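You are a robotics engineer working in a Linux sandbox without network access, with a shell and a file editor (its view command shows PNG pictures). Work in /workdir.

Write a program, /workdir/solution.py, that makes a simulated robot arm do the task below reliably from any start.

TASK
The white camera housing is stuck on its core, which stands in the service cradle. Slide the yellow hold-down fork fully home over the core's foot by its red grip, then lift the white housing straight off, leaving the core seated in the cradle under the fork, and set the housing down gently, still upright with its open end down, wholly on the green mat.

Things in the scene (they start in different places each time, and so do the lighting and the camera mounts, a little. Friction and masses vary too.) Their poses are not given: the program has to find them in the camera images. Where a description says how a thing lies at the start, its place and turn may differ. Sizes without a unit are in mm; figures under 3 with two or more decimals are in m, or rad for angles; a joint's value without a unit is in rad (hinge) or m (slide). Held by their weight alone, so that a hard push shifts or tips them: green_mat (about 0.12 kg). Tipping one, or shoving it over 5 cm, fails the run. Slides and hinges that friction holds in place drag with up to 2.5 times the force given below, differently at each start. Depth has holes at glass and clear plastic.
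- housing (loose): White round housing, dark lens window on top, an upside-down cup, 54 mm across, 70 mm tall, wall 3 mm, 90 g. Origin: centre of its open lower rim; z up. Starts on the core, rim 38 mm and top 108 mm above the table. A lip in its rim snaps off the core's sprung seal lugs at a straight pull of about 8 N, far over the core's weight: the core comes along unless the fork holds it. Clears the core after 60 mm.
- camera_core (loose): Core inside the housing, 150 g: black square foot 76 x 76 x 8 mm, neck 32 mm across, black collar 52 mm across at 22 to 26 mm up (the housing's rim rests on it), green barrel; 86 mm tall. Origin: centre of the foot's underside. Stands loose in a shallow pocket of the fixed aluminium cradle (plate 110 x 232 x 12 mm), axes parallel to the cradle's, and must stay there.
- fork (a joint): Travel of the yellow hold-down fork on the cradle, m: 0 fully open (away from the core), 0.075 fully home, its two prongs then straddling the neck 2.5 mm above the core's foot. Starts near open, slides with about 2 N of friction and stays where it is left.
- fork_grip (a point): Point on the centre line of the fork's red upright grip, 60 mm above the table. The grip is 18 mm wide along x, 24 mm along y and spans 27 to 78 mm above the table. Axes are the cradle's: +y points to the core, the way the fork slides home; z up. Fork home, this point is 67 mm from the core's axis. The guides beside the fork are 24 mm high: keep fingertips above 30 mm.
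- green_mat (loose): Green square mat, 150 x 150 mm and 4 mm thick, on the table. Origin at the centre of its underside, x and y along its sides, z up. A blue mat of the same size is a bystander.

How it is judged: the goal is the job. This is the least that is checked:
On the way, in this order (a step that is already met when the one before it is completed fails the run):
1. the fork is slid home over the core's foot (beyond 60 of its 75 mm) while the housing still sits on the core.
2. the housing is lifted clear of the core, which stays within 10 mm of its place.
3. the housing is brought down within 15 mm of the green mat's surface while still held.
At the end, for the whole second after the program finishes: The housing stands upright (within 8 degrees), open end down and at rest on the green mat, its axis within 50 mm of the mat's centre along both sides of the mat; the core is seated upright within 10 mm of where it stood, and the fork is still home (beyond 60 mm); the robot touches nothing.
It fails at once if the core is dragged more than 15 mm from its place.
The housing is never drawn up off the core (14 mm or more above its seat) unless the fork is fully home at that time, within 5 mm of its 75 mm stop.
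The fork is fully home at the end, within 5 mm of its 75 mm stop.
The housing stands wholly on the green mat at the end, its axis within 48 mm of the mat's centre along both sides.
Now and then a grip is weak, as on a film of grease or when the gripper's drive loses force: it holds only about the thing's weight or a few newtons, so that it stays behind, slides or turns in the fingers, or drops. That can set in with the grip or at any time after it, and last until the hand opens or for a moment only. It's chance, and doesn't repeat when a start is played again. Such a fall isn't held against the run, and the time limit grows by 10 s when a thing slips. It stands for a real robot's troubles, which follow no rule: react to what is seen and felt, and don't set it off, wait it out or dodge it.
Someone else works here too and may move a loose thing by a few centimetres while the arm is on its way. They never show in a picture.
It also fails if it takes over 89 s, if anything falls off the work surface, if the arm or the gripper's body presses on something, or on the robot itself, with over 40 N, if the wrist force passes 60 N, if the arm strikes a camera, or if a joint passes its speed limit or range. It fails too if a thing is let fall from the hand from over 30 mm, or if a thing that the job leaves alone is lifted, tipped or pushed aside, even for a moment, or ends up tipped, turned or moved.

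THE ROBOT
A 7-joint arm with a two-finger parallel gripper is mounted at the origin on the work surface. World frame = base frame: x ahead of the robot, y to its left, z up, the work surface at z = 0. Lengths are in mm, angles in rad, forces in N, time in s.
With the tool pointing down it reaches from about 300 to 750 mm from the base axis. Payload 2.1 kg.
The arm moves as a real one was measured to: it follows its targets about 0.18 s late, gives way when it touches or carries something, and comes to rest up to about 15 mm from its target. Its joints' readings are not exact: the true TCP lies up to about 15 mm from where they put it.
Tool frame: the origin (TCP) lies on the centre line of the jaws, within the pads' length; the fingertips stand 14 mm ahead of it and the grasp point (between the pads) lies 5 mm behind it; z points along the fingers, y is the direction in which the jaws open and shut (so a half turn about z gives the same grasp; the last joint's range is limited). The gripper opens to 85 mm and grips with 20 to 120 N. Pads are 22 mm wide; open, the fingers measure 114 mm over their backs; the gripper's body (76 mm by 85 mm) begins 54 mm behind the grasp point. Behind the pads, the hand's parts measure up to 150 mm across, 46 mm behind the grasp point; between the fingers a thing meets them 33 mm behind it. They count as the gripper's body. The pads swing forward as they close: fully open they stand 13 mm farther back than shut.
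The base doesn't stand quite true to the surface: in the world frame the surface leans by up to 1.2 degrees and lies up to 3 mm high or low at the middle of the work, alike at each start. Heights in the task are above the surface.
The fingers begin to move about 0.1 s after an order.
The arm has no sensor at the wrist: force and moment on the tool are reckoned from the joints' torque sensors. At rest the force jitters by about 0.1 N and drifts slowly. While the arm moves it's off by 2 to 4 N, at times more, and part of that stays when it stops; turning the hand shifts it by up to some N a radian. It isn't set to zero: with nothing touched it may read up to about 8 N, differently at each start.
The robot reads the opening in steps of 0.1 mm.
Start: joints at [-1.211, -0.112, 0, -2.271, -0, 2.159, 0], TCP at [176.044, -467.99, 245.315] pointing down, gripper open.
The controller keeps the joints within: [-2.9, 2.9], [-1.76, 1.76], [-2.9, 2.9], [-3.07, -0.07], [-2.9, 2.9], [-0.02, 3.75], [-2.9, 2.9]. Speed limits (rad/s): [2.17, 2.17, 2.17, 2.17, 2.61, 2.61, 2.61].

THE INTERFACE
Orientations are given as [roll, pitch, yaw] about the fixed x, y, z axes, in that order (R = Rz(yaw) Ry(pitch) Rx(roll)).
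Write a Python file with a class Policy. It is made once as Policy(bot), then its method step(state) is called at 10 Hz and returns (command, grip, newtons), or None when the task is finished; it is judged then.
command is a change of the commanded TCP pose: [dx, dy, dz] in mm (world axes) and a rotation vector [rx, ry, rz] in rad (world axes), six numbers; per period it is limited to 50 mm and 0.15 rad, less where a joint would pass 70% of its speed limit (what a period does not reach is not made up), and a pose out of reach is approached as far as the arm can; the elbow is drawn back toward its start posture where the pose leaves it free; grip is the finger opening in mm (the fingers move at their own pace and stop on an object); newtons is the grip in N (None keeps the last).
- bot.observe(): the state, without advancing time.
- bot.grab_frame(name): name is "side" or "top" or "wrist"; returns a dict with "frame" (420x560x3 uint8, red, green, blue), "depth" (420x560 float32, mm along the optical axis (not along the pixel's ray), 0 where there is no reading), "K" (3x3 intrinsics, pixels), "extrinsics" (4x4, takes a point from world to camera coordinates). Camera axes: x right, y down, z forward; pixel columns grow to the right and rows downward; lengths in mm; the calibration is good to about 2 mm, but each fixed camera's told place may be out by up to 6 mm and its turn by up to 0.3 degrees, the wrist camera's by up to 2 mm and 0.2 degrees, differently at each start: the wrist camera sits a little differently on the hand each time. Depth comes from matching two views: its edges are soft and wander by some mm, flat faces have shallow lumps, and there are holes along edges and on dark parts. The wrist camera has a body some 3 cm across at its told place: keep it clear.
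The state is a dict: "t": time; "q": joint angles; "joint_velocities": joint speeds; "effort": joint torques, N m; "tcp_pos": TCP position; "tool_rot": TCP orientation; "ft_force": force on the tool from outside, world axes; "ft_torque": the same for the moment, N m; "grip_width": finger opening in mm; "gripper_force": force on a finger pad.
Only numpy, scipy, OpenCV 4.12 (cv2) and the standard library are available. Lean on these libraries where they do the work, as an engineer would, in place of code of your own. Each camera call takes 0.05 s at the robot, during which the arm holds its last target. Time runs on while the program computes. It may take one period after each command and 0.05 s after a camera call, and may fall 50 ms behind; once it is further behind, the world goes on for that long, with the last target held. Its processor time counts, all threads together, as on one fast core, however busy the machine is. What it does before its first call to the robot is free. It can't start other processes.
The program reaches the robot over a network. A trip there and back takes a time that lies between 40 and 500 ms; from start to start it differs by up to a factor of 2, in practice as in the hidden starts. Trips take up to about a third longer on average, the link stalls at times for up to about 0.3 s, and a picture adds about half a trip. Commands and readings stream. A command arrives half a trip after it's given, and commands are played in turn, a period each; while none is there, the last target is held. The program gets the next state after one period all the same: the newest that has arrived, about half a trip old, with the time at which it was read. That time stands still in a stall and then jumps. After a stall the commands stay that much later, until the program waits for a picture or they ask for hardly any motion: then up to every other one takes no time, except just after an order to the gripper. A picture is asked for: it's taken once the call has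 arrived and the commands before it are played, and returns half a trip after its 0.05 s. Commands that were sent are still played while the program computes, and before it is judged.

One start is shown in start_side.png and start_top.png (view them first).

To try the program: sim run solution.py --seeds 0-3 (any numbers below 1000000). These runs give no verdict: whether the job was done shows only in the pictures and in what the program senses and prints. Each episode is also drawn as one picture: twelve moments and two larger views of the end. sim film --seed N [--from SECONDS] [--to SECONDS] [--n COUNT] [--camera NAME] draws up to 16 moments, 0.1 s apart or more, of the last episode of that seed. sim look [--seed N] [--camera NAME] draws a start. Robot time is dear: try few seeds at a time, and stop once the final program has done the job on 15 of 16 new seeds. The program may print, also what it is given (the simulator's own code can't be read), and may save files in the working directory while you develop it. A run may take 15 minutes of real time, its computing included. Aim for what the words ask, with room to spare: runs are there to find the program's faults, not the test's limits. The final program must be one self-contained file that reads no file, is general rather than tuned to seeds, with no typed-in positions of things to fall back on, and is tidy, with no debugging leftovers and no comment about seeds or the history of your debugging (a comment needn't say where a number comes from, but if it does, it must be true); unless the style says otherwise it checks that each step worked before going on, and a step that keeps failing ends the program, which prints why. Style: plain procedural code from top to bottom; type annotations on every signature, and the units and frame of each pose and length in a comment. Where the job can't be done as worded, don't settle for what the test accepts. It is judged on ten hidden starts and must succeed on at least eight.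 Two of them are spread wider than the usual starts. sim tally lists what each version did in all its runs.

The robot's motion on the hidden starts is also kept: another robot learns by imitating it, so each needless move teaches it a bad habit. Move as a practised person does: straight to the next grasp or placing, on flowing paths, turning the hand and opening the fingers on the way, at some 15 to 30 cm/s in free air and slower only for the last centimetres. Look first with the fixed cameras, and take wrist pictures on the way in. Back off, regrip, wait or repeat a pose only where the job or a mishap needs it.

```bash
cd /workdir; ls -la; sim --help; nproc; python3 -V
```

View /workdir/start_side.png

View /workdir/start_top.png

```text
total 628
drwxr-xr-x  3 agent agent   4096 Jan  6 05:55 .
drwxr-xr-x 23 root  root    4096 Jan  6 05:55 ..
drwxr-xr-x  2 agent agent   4096 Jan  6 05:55 pics
-rw-r--r--  1 agent agent 321123 Jan  1  1970 start_side.png
-rw-r--r--  1 agent agent 305121 Jan  1  1970 start_top.png
usage: sim [-h] {run,look,film,tally} ...

positional arguments:
  {run,look,film,tally}

options:
  -h, --help            show this help message and exit
4
Python 3.13.15
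```

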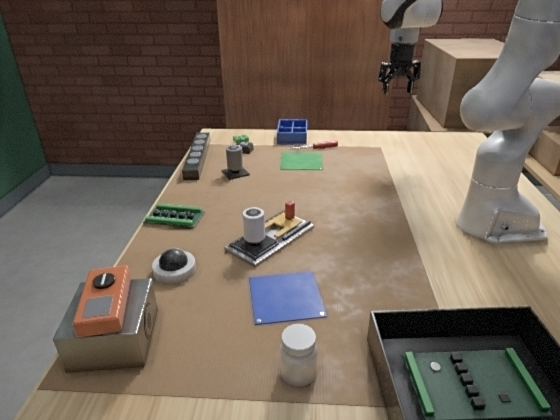

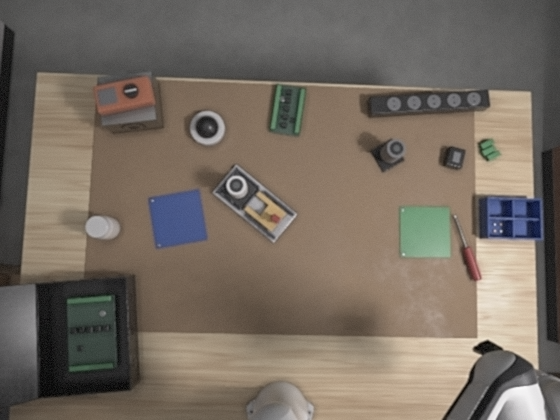

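```bash
cd /workdir; for c in run look film tally; do sim $c --help; done; ls pics; for s in 0 1 2 3 4 5; do sim look --seed $s; done; ls pics
```

```text
usage: sim run [-h] [--seeds SEEDS] [--film] program

positional arguments:
  program

options:
  -h, --help     show this help message and exit
  --seeds SEEDS
  --film
usage: sim look [-h] [--seed SEED] [--camera CAMERA]

options:
  -h, --help       show this help message and exit
  --seed SEED
  --camera CAMERA
usage: sim film [-h] [--seed SEED] [--from START] [--to STOP] [--n N]
                [--camera CAMERA]

options:
  -h, --help       show this help message and exit
  --seed SEED
  --from START
  --to STOP
  --n N
  --camera CAMERA
usage: sim tally [-h] [program]

positional arguments:
  program

options:
  -h, --help  show this help message and exit
picture: /workdir/pics/look_1.png
picture: /workdir/pics/look_2.png
picture: /workdir/pics/look_3.png
picture: /workdir/pics/look_4.png
picture: /workdir/pics/look_5.png
picture: /workdir/pics/look_6.png
look_1.png
look_2.png
look_3.png
look_4.png
look_5.png
look_6.png
```

```bash
cd /workdir; python3 -c "
import cv2,numpy as np
ims=[cv2.imread(f'pics/look_{i}.png') for i in range(1,7)]
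print(ims[0].shape)
cv2.imwrite('m.png',np.vstack([np.hstack(ims[i:i+2]) for i in (0,2,4)]))"
```

View /workdir/m.png

```text
(420, 560, 3)
```

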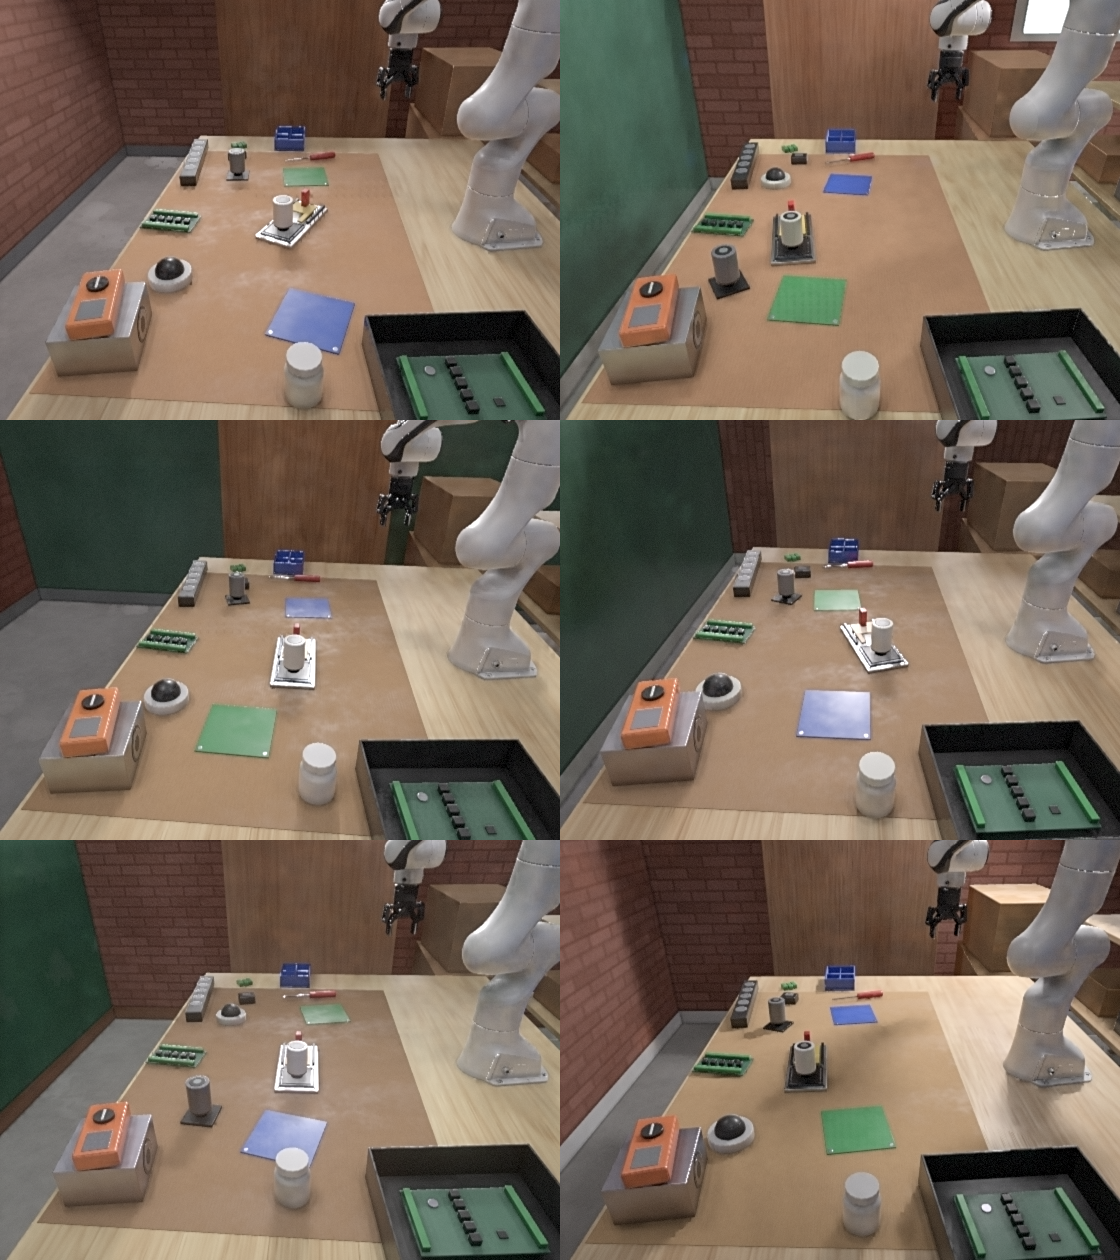

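```bash
cd /workdir; mkdir -p d; cat > cap.py <<'E'
import pickle,time,numpy as np,os
class Policy:
    def __init__(s,bot):
        s.bot=bot
    def step(s,st):
        o={n:s.bot.grab_frame(n) for n in ("top","side","wrist")}
        o['st']=st; print(st, s.bot.observe()['t'])
        pickle.dump(o,open(f'/workdir/d/c{time.time():.3f}.pkl','wb'))
        return None
E
sim run cap.py --seeds 0-5; ls d
```

```text
seed 0: ran (2.42 s)
  peaks (forces smoothed over 0.04 s; joint_speed as a share of its limit): {'wrist_N': 0.08, 'joint_speed': 0.0}
  printed:
    {'t': 0.0, 'q': array([-1.21099955e+00, -1.12631763e-01,  7.07135633e-05, -2.27004798e+00,
           -3.25567760e-08,  2.15911506e+00,  3.30289196e-06]), 'joint_velocities': array([-0.00146429, -0.00054707, -0.00089474, -0.00012811,  0.00016406,
            0.00202757,  0.00083392]), 'effort': array([ -1.5352629 , -27.49800832,  -1.6388372 ,  24.50548641,
             0.3252502 ,   3.11332141,   0.21587677]), 'tcp_pos': array([ 176.20898258, -468.33017426,  246.16458954]), 'tool_rot': array([ 3.14158468e+00, -1.69884386e-03, -1.21093256e+00]), 'ft_force': array([ 1.86065942,  2.13330706, -3.48124675]), 'ft_torque': array([ 0.3303005 , -0.1457859 ,  0.08536745]), 'gripper_force': 0.0, 'grip_width': 85.34400000000001} 0.9917
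seed 1: ran (2.67 s)
  peaks (forces smoothed over 0.04 s; joint_speed as a share of its limit): {'wrist_N': 0.08, 'joint_speed': 0.0}
  printed:
    {'t': 0.0, 'q': array([-1.21099736e+00, -1.12629752e-01,  6.76539696e-05, -2.27005016e+00,
            5.87194064e-07,  2.15912086e+00, -1.03351897e-06]), 'joint_velocities': array([-1.24619319e-03,  6.81021219e-06,  1.95071194e-03,  1.16212281e-03,
            3.51270082e-04,  8.95501329e-04,  1.26120313e-03]), 'effort': array([  0.40768749, -26.24376003,   0.29662977,  22.04795503,
             0.63735817,   2.18039016,   0.09881894]), 'tcp_pos': array([ 176.20888163, -468.33071961,  246.1631055 ]), 'tool_rot': array([ 3.14158554e+00, -1.70045245e-03, -1.21092941e+00]), 'ft_force': array([-0.08094699, -3.06249783, -0.92544336]), 'ft_torque': array([-0.003287  , -0.00245944, -0.02390024]), 'gripper_force': 0.0, 'grip_width': 85.34400000000001} 1.2333
seed 2: ran (2.68 s)
  peaks (forces smoothed over 0.04 s; joint_speed as a share of its limit): {'wrist_N': 0.08, 'joint_speed': 0.0}
  printed:
    {'t': 0.0, 'q': array([-1.21099440e+00, -1.12629677e-01,  6.90649997e-05, -2.27004818e+00,
           -1.79972054e-06,  2.15912262e+00,  4.28586571e-07]), 'joint_velocities': array([ 0.00095685,  0.00060187,  0.00123422, -0.0012154 ,  0.00016716,
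            0.00013451,  0.00080018]), 'effort': array([ -0.09156512, -27.23009468,  -0.19403369,  23.73521342,
             0.3932258 ,   2.65298564,   0.13196719]), 'tcp_pos': array([ 176.21097095, -468.33129447,  246.16412201]), 'tool_rot': array([ 3.14158339e+00, -1.70411665e-03, -1.21092519e+00]), 'ft_force': array([-0.15201656, -0.32118365, -3.26129089]), 'ft_torque': array([ 0.08320343, -0.24176838,  0.01720376]), 'gripper_force': 0.0, 'grip_width': 85.34400000000001} 1.2417
seed 3: ran (2.38 s)
  peaks (forces smoothed over 0.04 s; joint_speed as a share of its limit): {'wrist_N': 0.08, 'joint_speed': 0.0}
  printed:
    {'t': 0.0, 'q': array([-1.21099653e+00, -1.12630072e-01,  6.68737417e-05, -2.27004843e+00,
            3.53995570e-06,  2.15911970e+00,  1.12038684e-06]), 'joint_velocities': array([ 1.78344137e-04,  8.96219489e-04,  4.61105870e-05, -8.68149069e-04,
           -5.55405701e-04, -1.14403410e-03,  6.05688109e-04]), 'effort': array([ -0.97877704, -24.799253  ,  -1.11593462,  21.65171141,
             0.48992544,   2.25358653,   0.18505506]), 'tcp_pos': array([ 176.20954082, -468.33093039,  246.16394843]), 'tool_rot': array([ 3.14158809e+00, -1.70134603e-03, -1.21093315e+00]), 'ft_force': array([1.31970404, 0.67729606, 1.45651757]), 'ft_torque': array([-0.01640559, -0.10013749,  0.04980344]), 'gripper_force': 0.0, 'grip_width': 85.34400000000001} 0.9417
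seed 4: ran (2.18 s)
  peaks (forces smoothed over 0.04 s; joint_speed as a share of its limit): {'wrist_N': 0.08, 'joint_speed': 0.0}
  printed:
    {'t': 0.0, 'q': array([-1.21099684e+00, -1.12629660e-01,  6.84454787e-05, -2.27004667e+00,
            1.04484141e-06,  2.15911955e+00, -3.64050831e-06]), 'joint_velocities': array([-4.04075856e-04, -5.91691241e-04, -3.44264377e-04,  2.23635956e-04,
            1.66001301e-05, -5.35329156e-04,  6.01821171e-04]), 'effort': array([  1.6865755 , -26.03670193,   1.50505255,  22.89597578,
             1.35298704,   2.59056994,   0.29798048]), 'tcp_pos': array([ 176.20993754, -468.33147117,  246.16452755]), 'tool_rot': array([ 3.14158582e+00, -1.70254356e-03, -1.21092575e+00]), 'ft_force': array([-4.05856926, -0.96040281, -0.87072845]), 'ft_torque': array([-0.16400057,  0.56605959,  0.20175631]), 'gripper_force': 0.0, 'grip_width': 85.34400000000001} 0.8167
seed 5: ran (2.49 s)
  peaks (forces smoothed over 0.04 s; joint_speed as a share of its limit): {'wrist_N': 0.08, 'joint_speed': 0.0}
  printed:
    {'t': 0.0, 'q': array([-1.21099637e+00, -1.12631986e-01,  6.78750164e-05, -2.27005178e+00,
            1.46160834e-06,  2.15911680e+00, -4.30499282e-06]), 'joint_velocities': array([-0.00070439, -0.00125144,  0.00079396, -0.00015136,  0.00010199,
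           -0.0021176 , -0.00026289]), 'effort': array([  0.51370652, -25.37319364,   0.3437501 ,  21.36640626,
             0.8041721 ,   1.51516485,  -0.11405061]), 'tcp_pos': array([ 176.2090418 , -468.32900302,  246.16313056]), 'tool_rot': array([ 3.14158623e+00, -1.69700836e-03, -1.21092541e+00]), 'ft_force': array([-0.11205383, -2.29080423, -0.66495194]), 'ft_torque': array([-0.80963663,  0.11384746, -0.2417032 ]), 'gripper_force': 0.0, 'grip_width': 85.34400000000001} 1.0917
6 run
c1799215023.809.pkl
c1799215024.373.pkl
c1799215024.522.pkl
c1799215024.761.pkl
c1799215036.342.pkl
c1799215037.465.pkl
```

```bash
cd /workdir; cat > v.py <<'E'
import pickle,glob,cv2,numpy as np
from scipy.spatial.transform import Rotation as R
np.set_printoptions(precision=3,suppress=True)
ims=[]
for f in sorted(glob.glob('d/c*.pkl')):
    o=pickle.load(open(f,'rb'))
    st=o['st'];T=np.eye(4);T[:3,:3]=R.from_euler('xyz',st['tool_rot']).as_matrix();T[:3,3]=st['tcp_pos']
    print(np.linalg.inv(T)@np.linalg.inv(o['wrist']['extrinsics']))
    ims.append(o['top']['frame'][...,::-1])
for n in ('top','side','wrist'): print(o[n].keys(),o[n]['K'],np.linalg.inv(o[n]['extrinsics']))
cv2.imwrite('m.png',np.vstack([np.hstack(ims[i:i+2]) for i in (0,2,4)]))
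def cloud(c):
    v,u=np.mgrid[:420,:560];K=c['K'];d=c['depth']
    p=np.stack([(u-K[0,2])/K[0,0]*d,(v-K[1,2])/K[1,1]*d,d],-1);T=np.linalg.inv(c['extrinsics'])
    return p@T[:3,:3].T+T[:3,3]
r=[]
for n in ('top','side','wrist'):
    z=cloud(o[n])[...,2];h=cv2.applyColorMap(np.clip((z+20)*1.7,0,255).astype('u1'),cv2.COLORMAP_TURBO);h[o[n]['depth']==0]=0
    r.append(np.hstack([o[n]['frame'][...,::-1],h]))
cv2.imwrite('m2.png',np.vstack(r))
E
python3 v.py
```

View /workdir/m.png

View /workdir/m2.png

```text
[[  -0.       0.962    0.271  -69.715]
 [  -1.      -0.001    0.001   18.831]
 [   0.001   -0.271    0.962 -128.366]
 [   0.       0.       0.       1.   ]]
[[  -0.       0.962    0.271  -69.716]
 [  -1.      -0.001    0.001   18.833]
 [   0.001   -0.271    0.962 -128.367]
 [   0.       0.       0.       1.   ]]
[[  -0.       0.962    0.271  -69.716]
 [  -1.      -0.001    0.001   18.831]
 [   0.001   -0.271    0.962 -128.368]
 [   0.       0.       0.       1.   ]]
[[  -0.       0.962    0.271  -69.716]
 [  -1.      -0.001    0.001   18.836]
 [   0.001   -0.271    0.962 -128.366]
 [   0.       0.       0.       1.   ]]
[[  -0.       0.962    0.271  -69.716]
 [  -1.      -0.001    0.001   18.831]
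 [   0.001   -0.271    0.962 -128.367]
 [   0.       0.       0.       1.   ]]
[[  -0.       0.962    0.271  -69.714]
 [  -1.      -0.001    0.001   18.835]
 [   0.001   -0.271    0.962 -128.366]
 [   0.       0.       0.       1.   ]]
dict_keys(['frame', 'depth', 'K', 'extrinsics']) [[419.138   0.    283.961]
 [  0.    419.138 210.889]
 [  0.      0.      1.   ]] [[  -0.007   -0.997    0.071  447.633]
 [  -1.       0.008    0.009   -1.59 ]
 [  -0.009   -0.071   -0.997 1233.281]
 [   0.       0.       0.       1.   ]]
dict_keys(['frame', 'depth', 'K', 'extrinsics']) [[428.097   0.    281.479]
 [  0.    428.097 207.729]
 [  0.      0.      1.   ]] [[  -0.999   -0.002    0.038  478.257]
 [  -0.034    0.504   -0.863 1015.021]
 [  -0.018   -0.864   -0.504  656.727]
 [   0.       0.       0.       1.   ]]
dict_keys(['frame', 'depth', 'K', 'extrinsics']) [[323.14    0.    274.601]
 [  0.    323.14  207.504]
 [  0.      0.      1.   ]] [[   0.936    0.339    0.095  133.955]
 [   0.352   -0.9     -0.256 -409.509]
 [  -0.001    0.273   -0.962  374.411]
 [   0.       0.       0.       1.   ]]
```

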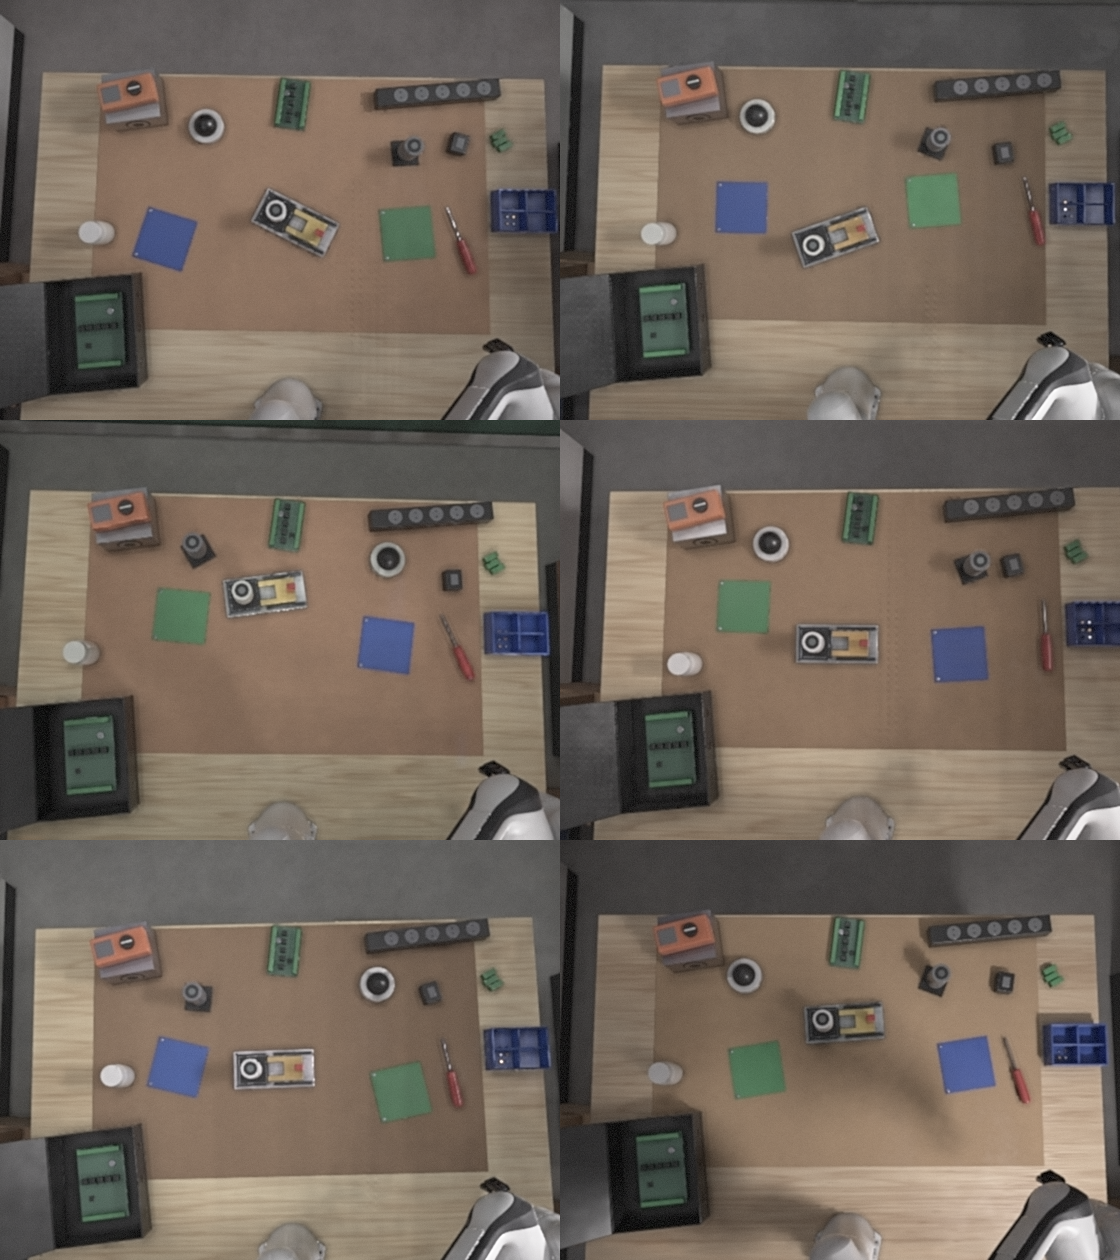

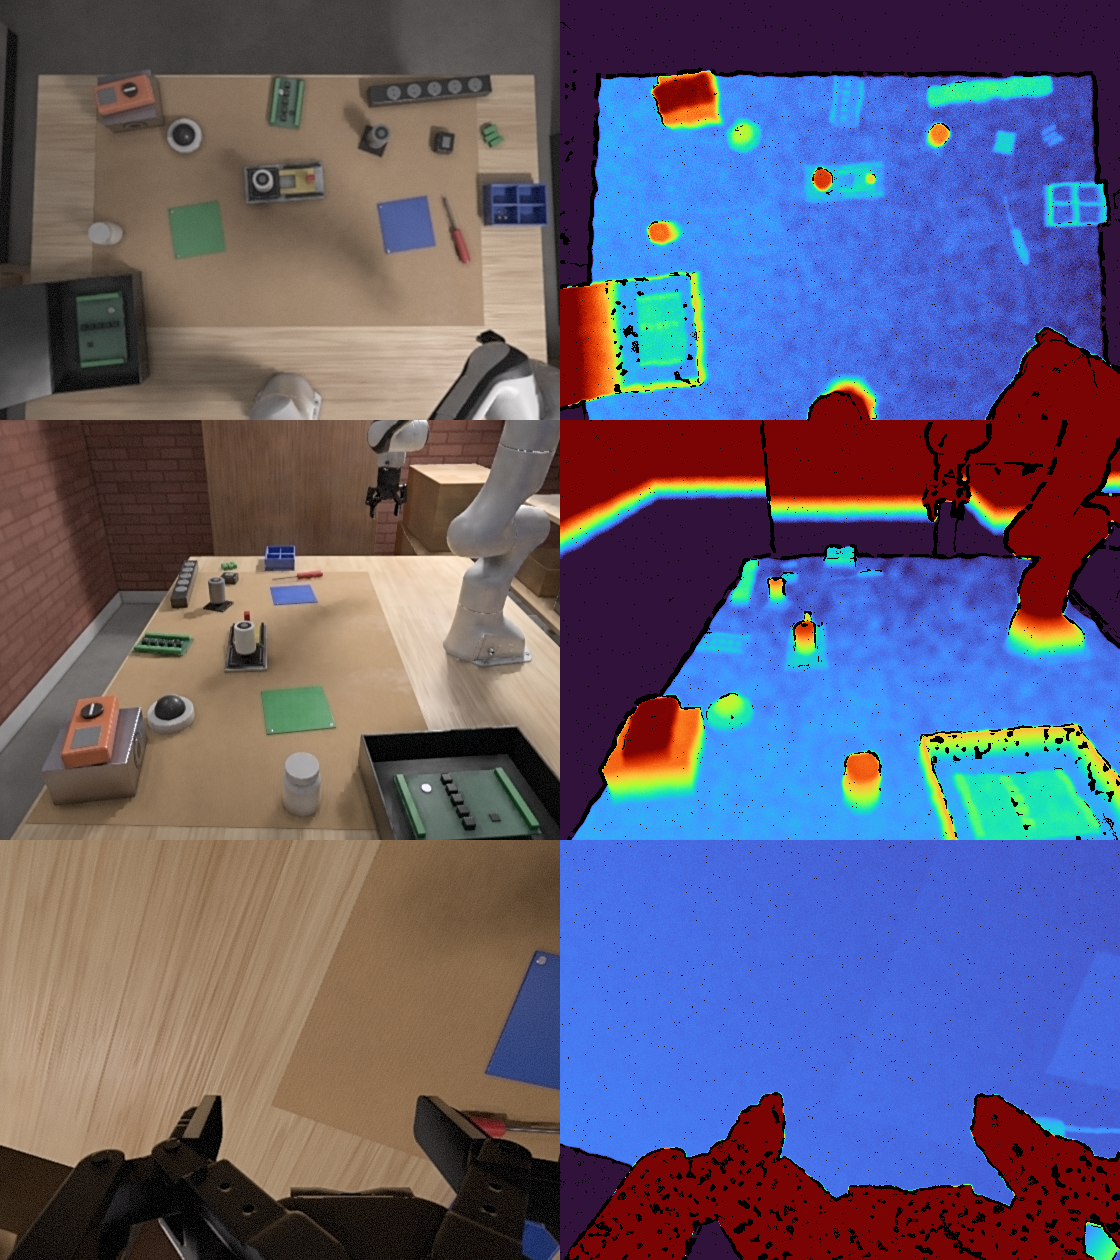

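```bash
cd /workdir; cat > per.py <<'E'
import numpy as np,cv2
def cloud(c):
    v,u=np.mgrid[:420,:560];K=c['K'];d=c['depth']
    p=np.stack([(u-K[0,2])/K[0,0]*d,(v-K[1,2])/K[1,1]*d,d],-1);T=np.linalg.inv(c['extrinsics'])
    p=p@T[:3,:3].T+T[:3,3]; p[d==0]=np.nan; return p
def plane(P):
    p=P[::4,::4].reshape(-1,3);p=p[np.abs(p[:,2])<35];A=np.c_[p[:,:2],np.ones(len(p))];k=np.ones(len(p),bool)
    for t in (12,8,5,4,3):
        c=np.linalg.lstsq(A[k],p[k,2],rcond=None)[0];k=np.abs(A@c-p[:,2])<t
    return c
def blobs(m,n=6):
    k,l,s,_=cv2.connectedComponentsWithStats(m.astype('u1'))
    return [l==i for i in range(1,k) if s[i,4]>=n]
def survey(c,v=False):
    P=cloud(c);pl=plane(P);h=P[...,2]-P[...,:2]@pl[:2]-pl[2];hsv=cv2.cvtColor(c['frame'],cv2.COLOR_RGB2HSV).astype(int);H,S,V=hsv.transpose(2,0,1)
    red=[(np.median(P[b],0),np.percentile(h[b],80),b.sum(),np.median(hsv[b],0)) for b in blobs(((H<8)|(H>170))&(S>110)&(h>45)&(h<95))]
    tall=[(np.median(P[b],0),np.percentile(h[b],70),b.sum(),np.percentile(hsv[b],75,axis=0)) for b in blobs((h>85)&(h<125),100) if b.sum()<700]
    gr=[(np.mean(P[b],0),np.median(h[b]),b.sum(),np.median(hsv[b],0)) for b in blobs((H>45)&(H<90)&(S>50)&(np.abs(h)<14),300)]
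    if v:
        print(pl)
        for n,l in (('red',red),('tall',tall),('green',gr)):
            for x in l:print(n,*x)
    g,t=min(((g,t) for g in red for t in tall),key=lambda x:abs(np.linalg.norm((x[0][0]-x[1][0])[:2])-140)+abs(x[1][1]-108))
    return pl,g[0],t[0],max(gr,key=lambda x:x[2])[0]
if __name__=='__main__':
    import glob,pickle
    np.set_printoptions(precision=3,suppress=True)
    for f in sorted(glob.glob('d/c*.pkl')):
        r=survey(pickle.load(open(f,'rb'))['top'],True);print(np.linalg.norm((r[1]-r[2])[:2]))
E
python3 per.py 2>&1
(cat per.py | sed '/^if __name__/,$d'; cat <<'E'
import pickle,time
from scipy.spatial.transform import Rotation as R, Slerp
class Policy:
    def __init__(s,bot): s.bot=bot;s.g=None;s.log=[];s.pics=[];s.open=85;s.N=40;s.tag=''
    def step(s,st):
        s.st=st
        if s.g is None: s.g=s.run()
        r=next(s.g,None)
        s.log.append((s.tag,st,s.p.copy(),s.r.as_quat(),s.open))
        if r is None: pickle.dump((s.log,s.pics),open(f'/workdir/d/e{time.time():.3f}.pkl','wb'))
        return r
    def pic(s,n='wrist'):
        c=s.bot.grab_frame(n);s.pics.append((s.tag,n,c,s.bot.observe()));return c
    def go(s,tag,p,r,T,hold=0):
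        s.tag=tag;p0=s.p.copy();sl=Slerp([0,1],R.concatenate([s.r,r]));n=int(T*10)
        for i in range(1,n+1+hold):
            u=min(i/n,1);u=u*u*(3-2*u);q=p0+(p-p0)*u;rr=sl(u)
            c=np.r_[q-s.p,(rr*s.r.inv()).as_rotvec()];s.p=q;s.r=rr
            yield c,s.open,s.N
    def run(s):
        s.p=s.st['tcp_pos'].copy();s.r=R.from_euler('xyz',s.st['tool_rot'])
        pl,g,t,m=survey(s.pic('top'));d=(t-g)*[1,1,0];d/=np.linalg.norm(d);Z=np.array([0,0,1.])
        r=R.from_euler('xyz',[np.pi,0,np.arctan2(-d[1],-d[0])]);g[2]=g[:2]@pl[:2]+pl[2]
        s.open=55
        yield from s.go('hover',g+200*Z,r,2.5);s.pic()
        yield from s.go('hold',s.p,r,1.0);c=s.pic()
        P=cloud(c);H,S,V=cv2.cvtColor(c['frame'],cv2.COLOR_RGB2HSV).astype(int).transpose(2,0,1)
        pl=plane(P);h=P[...,2]-P[...,:2]@pl[:2]-pl[2]
        k=((H<8)|(H>170))&(S>110)&(h>72)&(h<90);g2=np.median(P[k],0);g2[2]=g2[:2]@pl[:2]+pl[2];print(g,g2,pl)
        b=s.p-s.st['tcp_pos'];print(b)
        yield from s.go('down',g2+62*Z+b,r,1.2,10)
        b=s.p-s.st['tcp_pos'];print(b)
        yield from s.go('corr',g2+62*Z+b,r,.3,10);s.pic()
        s.open=0
        yield from s.go('close',s.p,r,1.2)
        yield from s.go('push',s.p+d*85,r,1.5,10);s.pic()
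        yield from s.go('push2',s.p+d*8,r,.5,8);s.pic()
        s.open=85
        yield from s.go('open',s.p-d*8,r,1.2);s.pic()
        yield from s.go('up',s.p+Z*70,r,.8,6);s.pic();s.pic('side');s.pic('top')
E
) > e1.py; sim run e1.py --seeds 0-1
```

```text
[-0.001  0.015  4.799]
red [477.506 -76.248  72.574] 73.1282569565815 25 [  4. 121. 132.]
tall [ 715.62  -328.991   92.983] 95.34333998585652 255 [120.    8.  101.5]
tall [538.646  41.317 111.507] 109.07107227833104 251 [150.    5.  162.5]
tall [475.312 539.379 100.371] 89.6054324030769 250 [165.   4. 174.]
tall [ 51.015 -23.907 105.312] 107.8650818005089 227 [ 12.  24. 150.]
green [ 481.516 -337.519    2.296] 3.07245694797329 2459 [ 65.  67. 111.]
132.51283730151198
[-0.     0.011  3.57 ]
red [470.545 -33.389  73.194] 74.76433754795755 22 [  3.5 119.  143.5]
tall [ 721.637 -245.134   96.004] 96.52420554805516 256 [140.   8. 120.]
tall [448.17  536.056  98.104] 90.2050546100793 225 [ 30.   7. 189.]
tall [423.234  95.102 111.098] 108.41877414250284 280 [ 60.   6. 195.]
tall [ 49.186 -27.77  104.828] 109.62586358775772 269 [ 17.  30. 127.]
green [ 555.37  -247.537    3.894] 3.0218861633067116 2514 [ 65.  74. 134.]
136.9248528318082
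[ 0.001  0.02  -3.398]
red [661.94   -5.127  68.478] 74.64566479573944 25 [  5. 122. 145.]
tall [771.965 258.055  97.963] 97.2528973634304 249 [120.   7. 105.]
tall [640.881 122.205 103.984] 105.82507981346593 297 [ 45.   8. 177.]
tall [472.774 557.535  97.816] 90.75042580819182 343 [ 36.  10. 172.]
tall [ 43.234 -12.045  94.936] 106.42819235833262 237 [ 16.  36. 130.]
green [583.223 304.332   6.722] 3.2976333974081475 2533 [ 64.  73. 120.]
129.06239992071087
[0.002 0.017 4.678]
red [497.761  -8.333  73.53 ] 74.06657542499273 28 [  4. 120. 132.]
tall [ 711.694 -312.926   95.154] 95.69118413126824 252 [ 10.  10. 109.]
tall [493.769 124.441 113.623] 107.57313417884899 268 [  6.     8.   184.25]
tall [440.611 484.592 101.976] 89.81258752789594 247 [  5.   9. 199.]
tall [ 52.805 -25.643 105.726] 110.58243850210641 260 [ 13.  38. 137.]
green [604.995 336.937  14.228] 2.7339428964835744 2430 [ 64.  65. 124.]
132.83368042742683
[ 0.     0.016 -3.645]
red [507.18  -29.527  63.597] 72.42555402016468 22 [  3.  116.  153.5]
tall [721.84  254.657  96.575] 97.46643766256943 259 [140.   9. 123.]
tall [507.563  99.619 104.756] 108.20569928428804 249 [150.   7. 192.]
tall [500.816 478.536  93.715] 90.79800032197831 253 [170.   4. 212.]
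tall [ 46.794 -12.906  97.506] 109.99653583307636 209 [ 18.  28. 140.]
green [ 429.932 -326.826   -5.91 ] 3.0003870348190937 2461 [ 65.  63. 116.]
129.14598550388013
[0.002 0.015 0.521]
red [621.552 -64.823  73.047] 75.29026564845857 27 [  4. 122. 123.]
tall [ 740.769 -255.139   91.55 ] 95.48409587477015 244 [150.    13.   102.25]
tall [614.543  66.879 108.224] 106.75090272716665 275 [157.5   6.  145. ]
tall [474.377 512.145  97.057] 89.13838725958027 216 [170.     6.25 140.  ]
tall [ 45.873 -30.108 100.565] 108.77867726776284 236 [ 13.    48.   191.25]
green [481.808 264.785   8.419] 3.067674292805296 2449 [ 65.  78. 112.]
131.8880729714524
seed 0: ran (19.85 s)
  peaks (forces smoothed over 0.04 s; joint_speed as a share of its limit): {'wrist_N': 13.07, 'joint_speed': 0.42}
  printed:
    [477.50595887 -76.24787754   2.99259002] [484.90241184 -86.0551962    7.12422197] [ 0.01484758 -0.00484928 -0.49271045]
    [ 7.35663983 -2.5080559  -0.41945688]
    [ 4.43919411 -2.15858883  0.64198467]
seed 1: ran (20.67 s)
  peaks (forces smoothed over 0.04 s; joint_speed as a share of its limit): {'wrist_N': 12.07, 'joint_speed': 0.37}
  printed:
    [661.94042164  -5.12740799  -2.65013815] [671.31109688 -21.16094866   8.14849032] [ 2.24980090e-02 -7.09433632e-03 -7.10479567e+00]
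    [4.00369086 1.56287128 2.15830567]
    [6.31164965 0.24144475 1.00448842]
seed 0 drawn, picture: /workdir/pics/film_8_0.png
seed 1 drawn, picture: /workdir/pics/film_8_1.png
2 run
```

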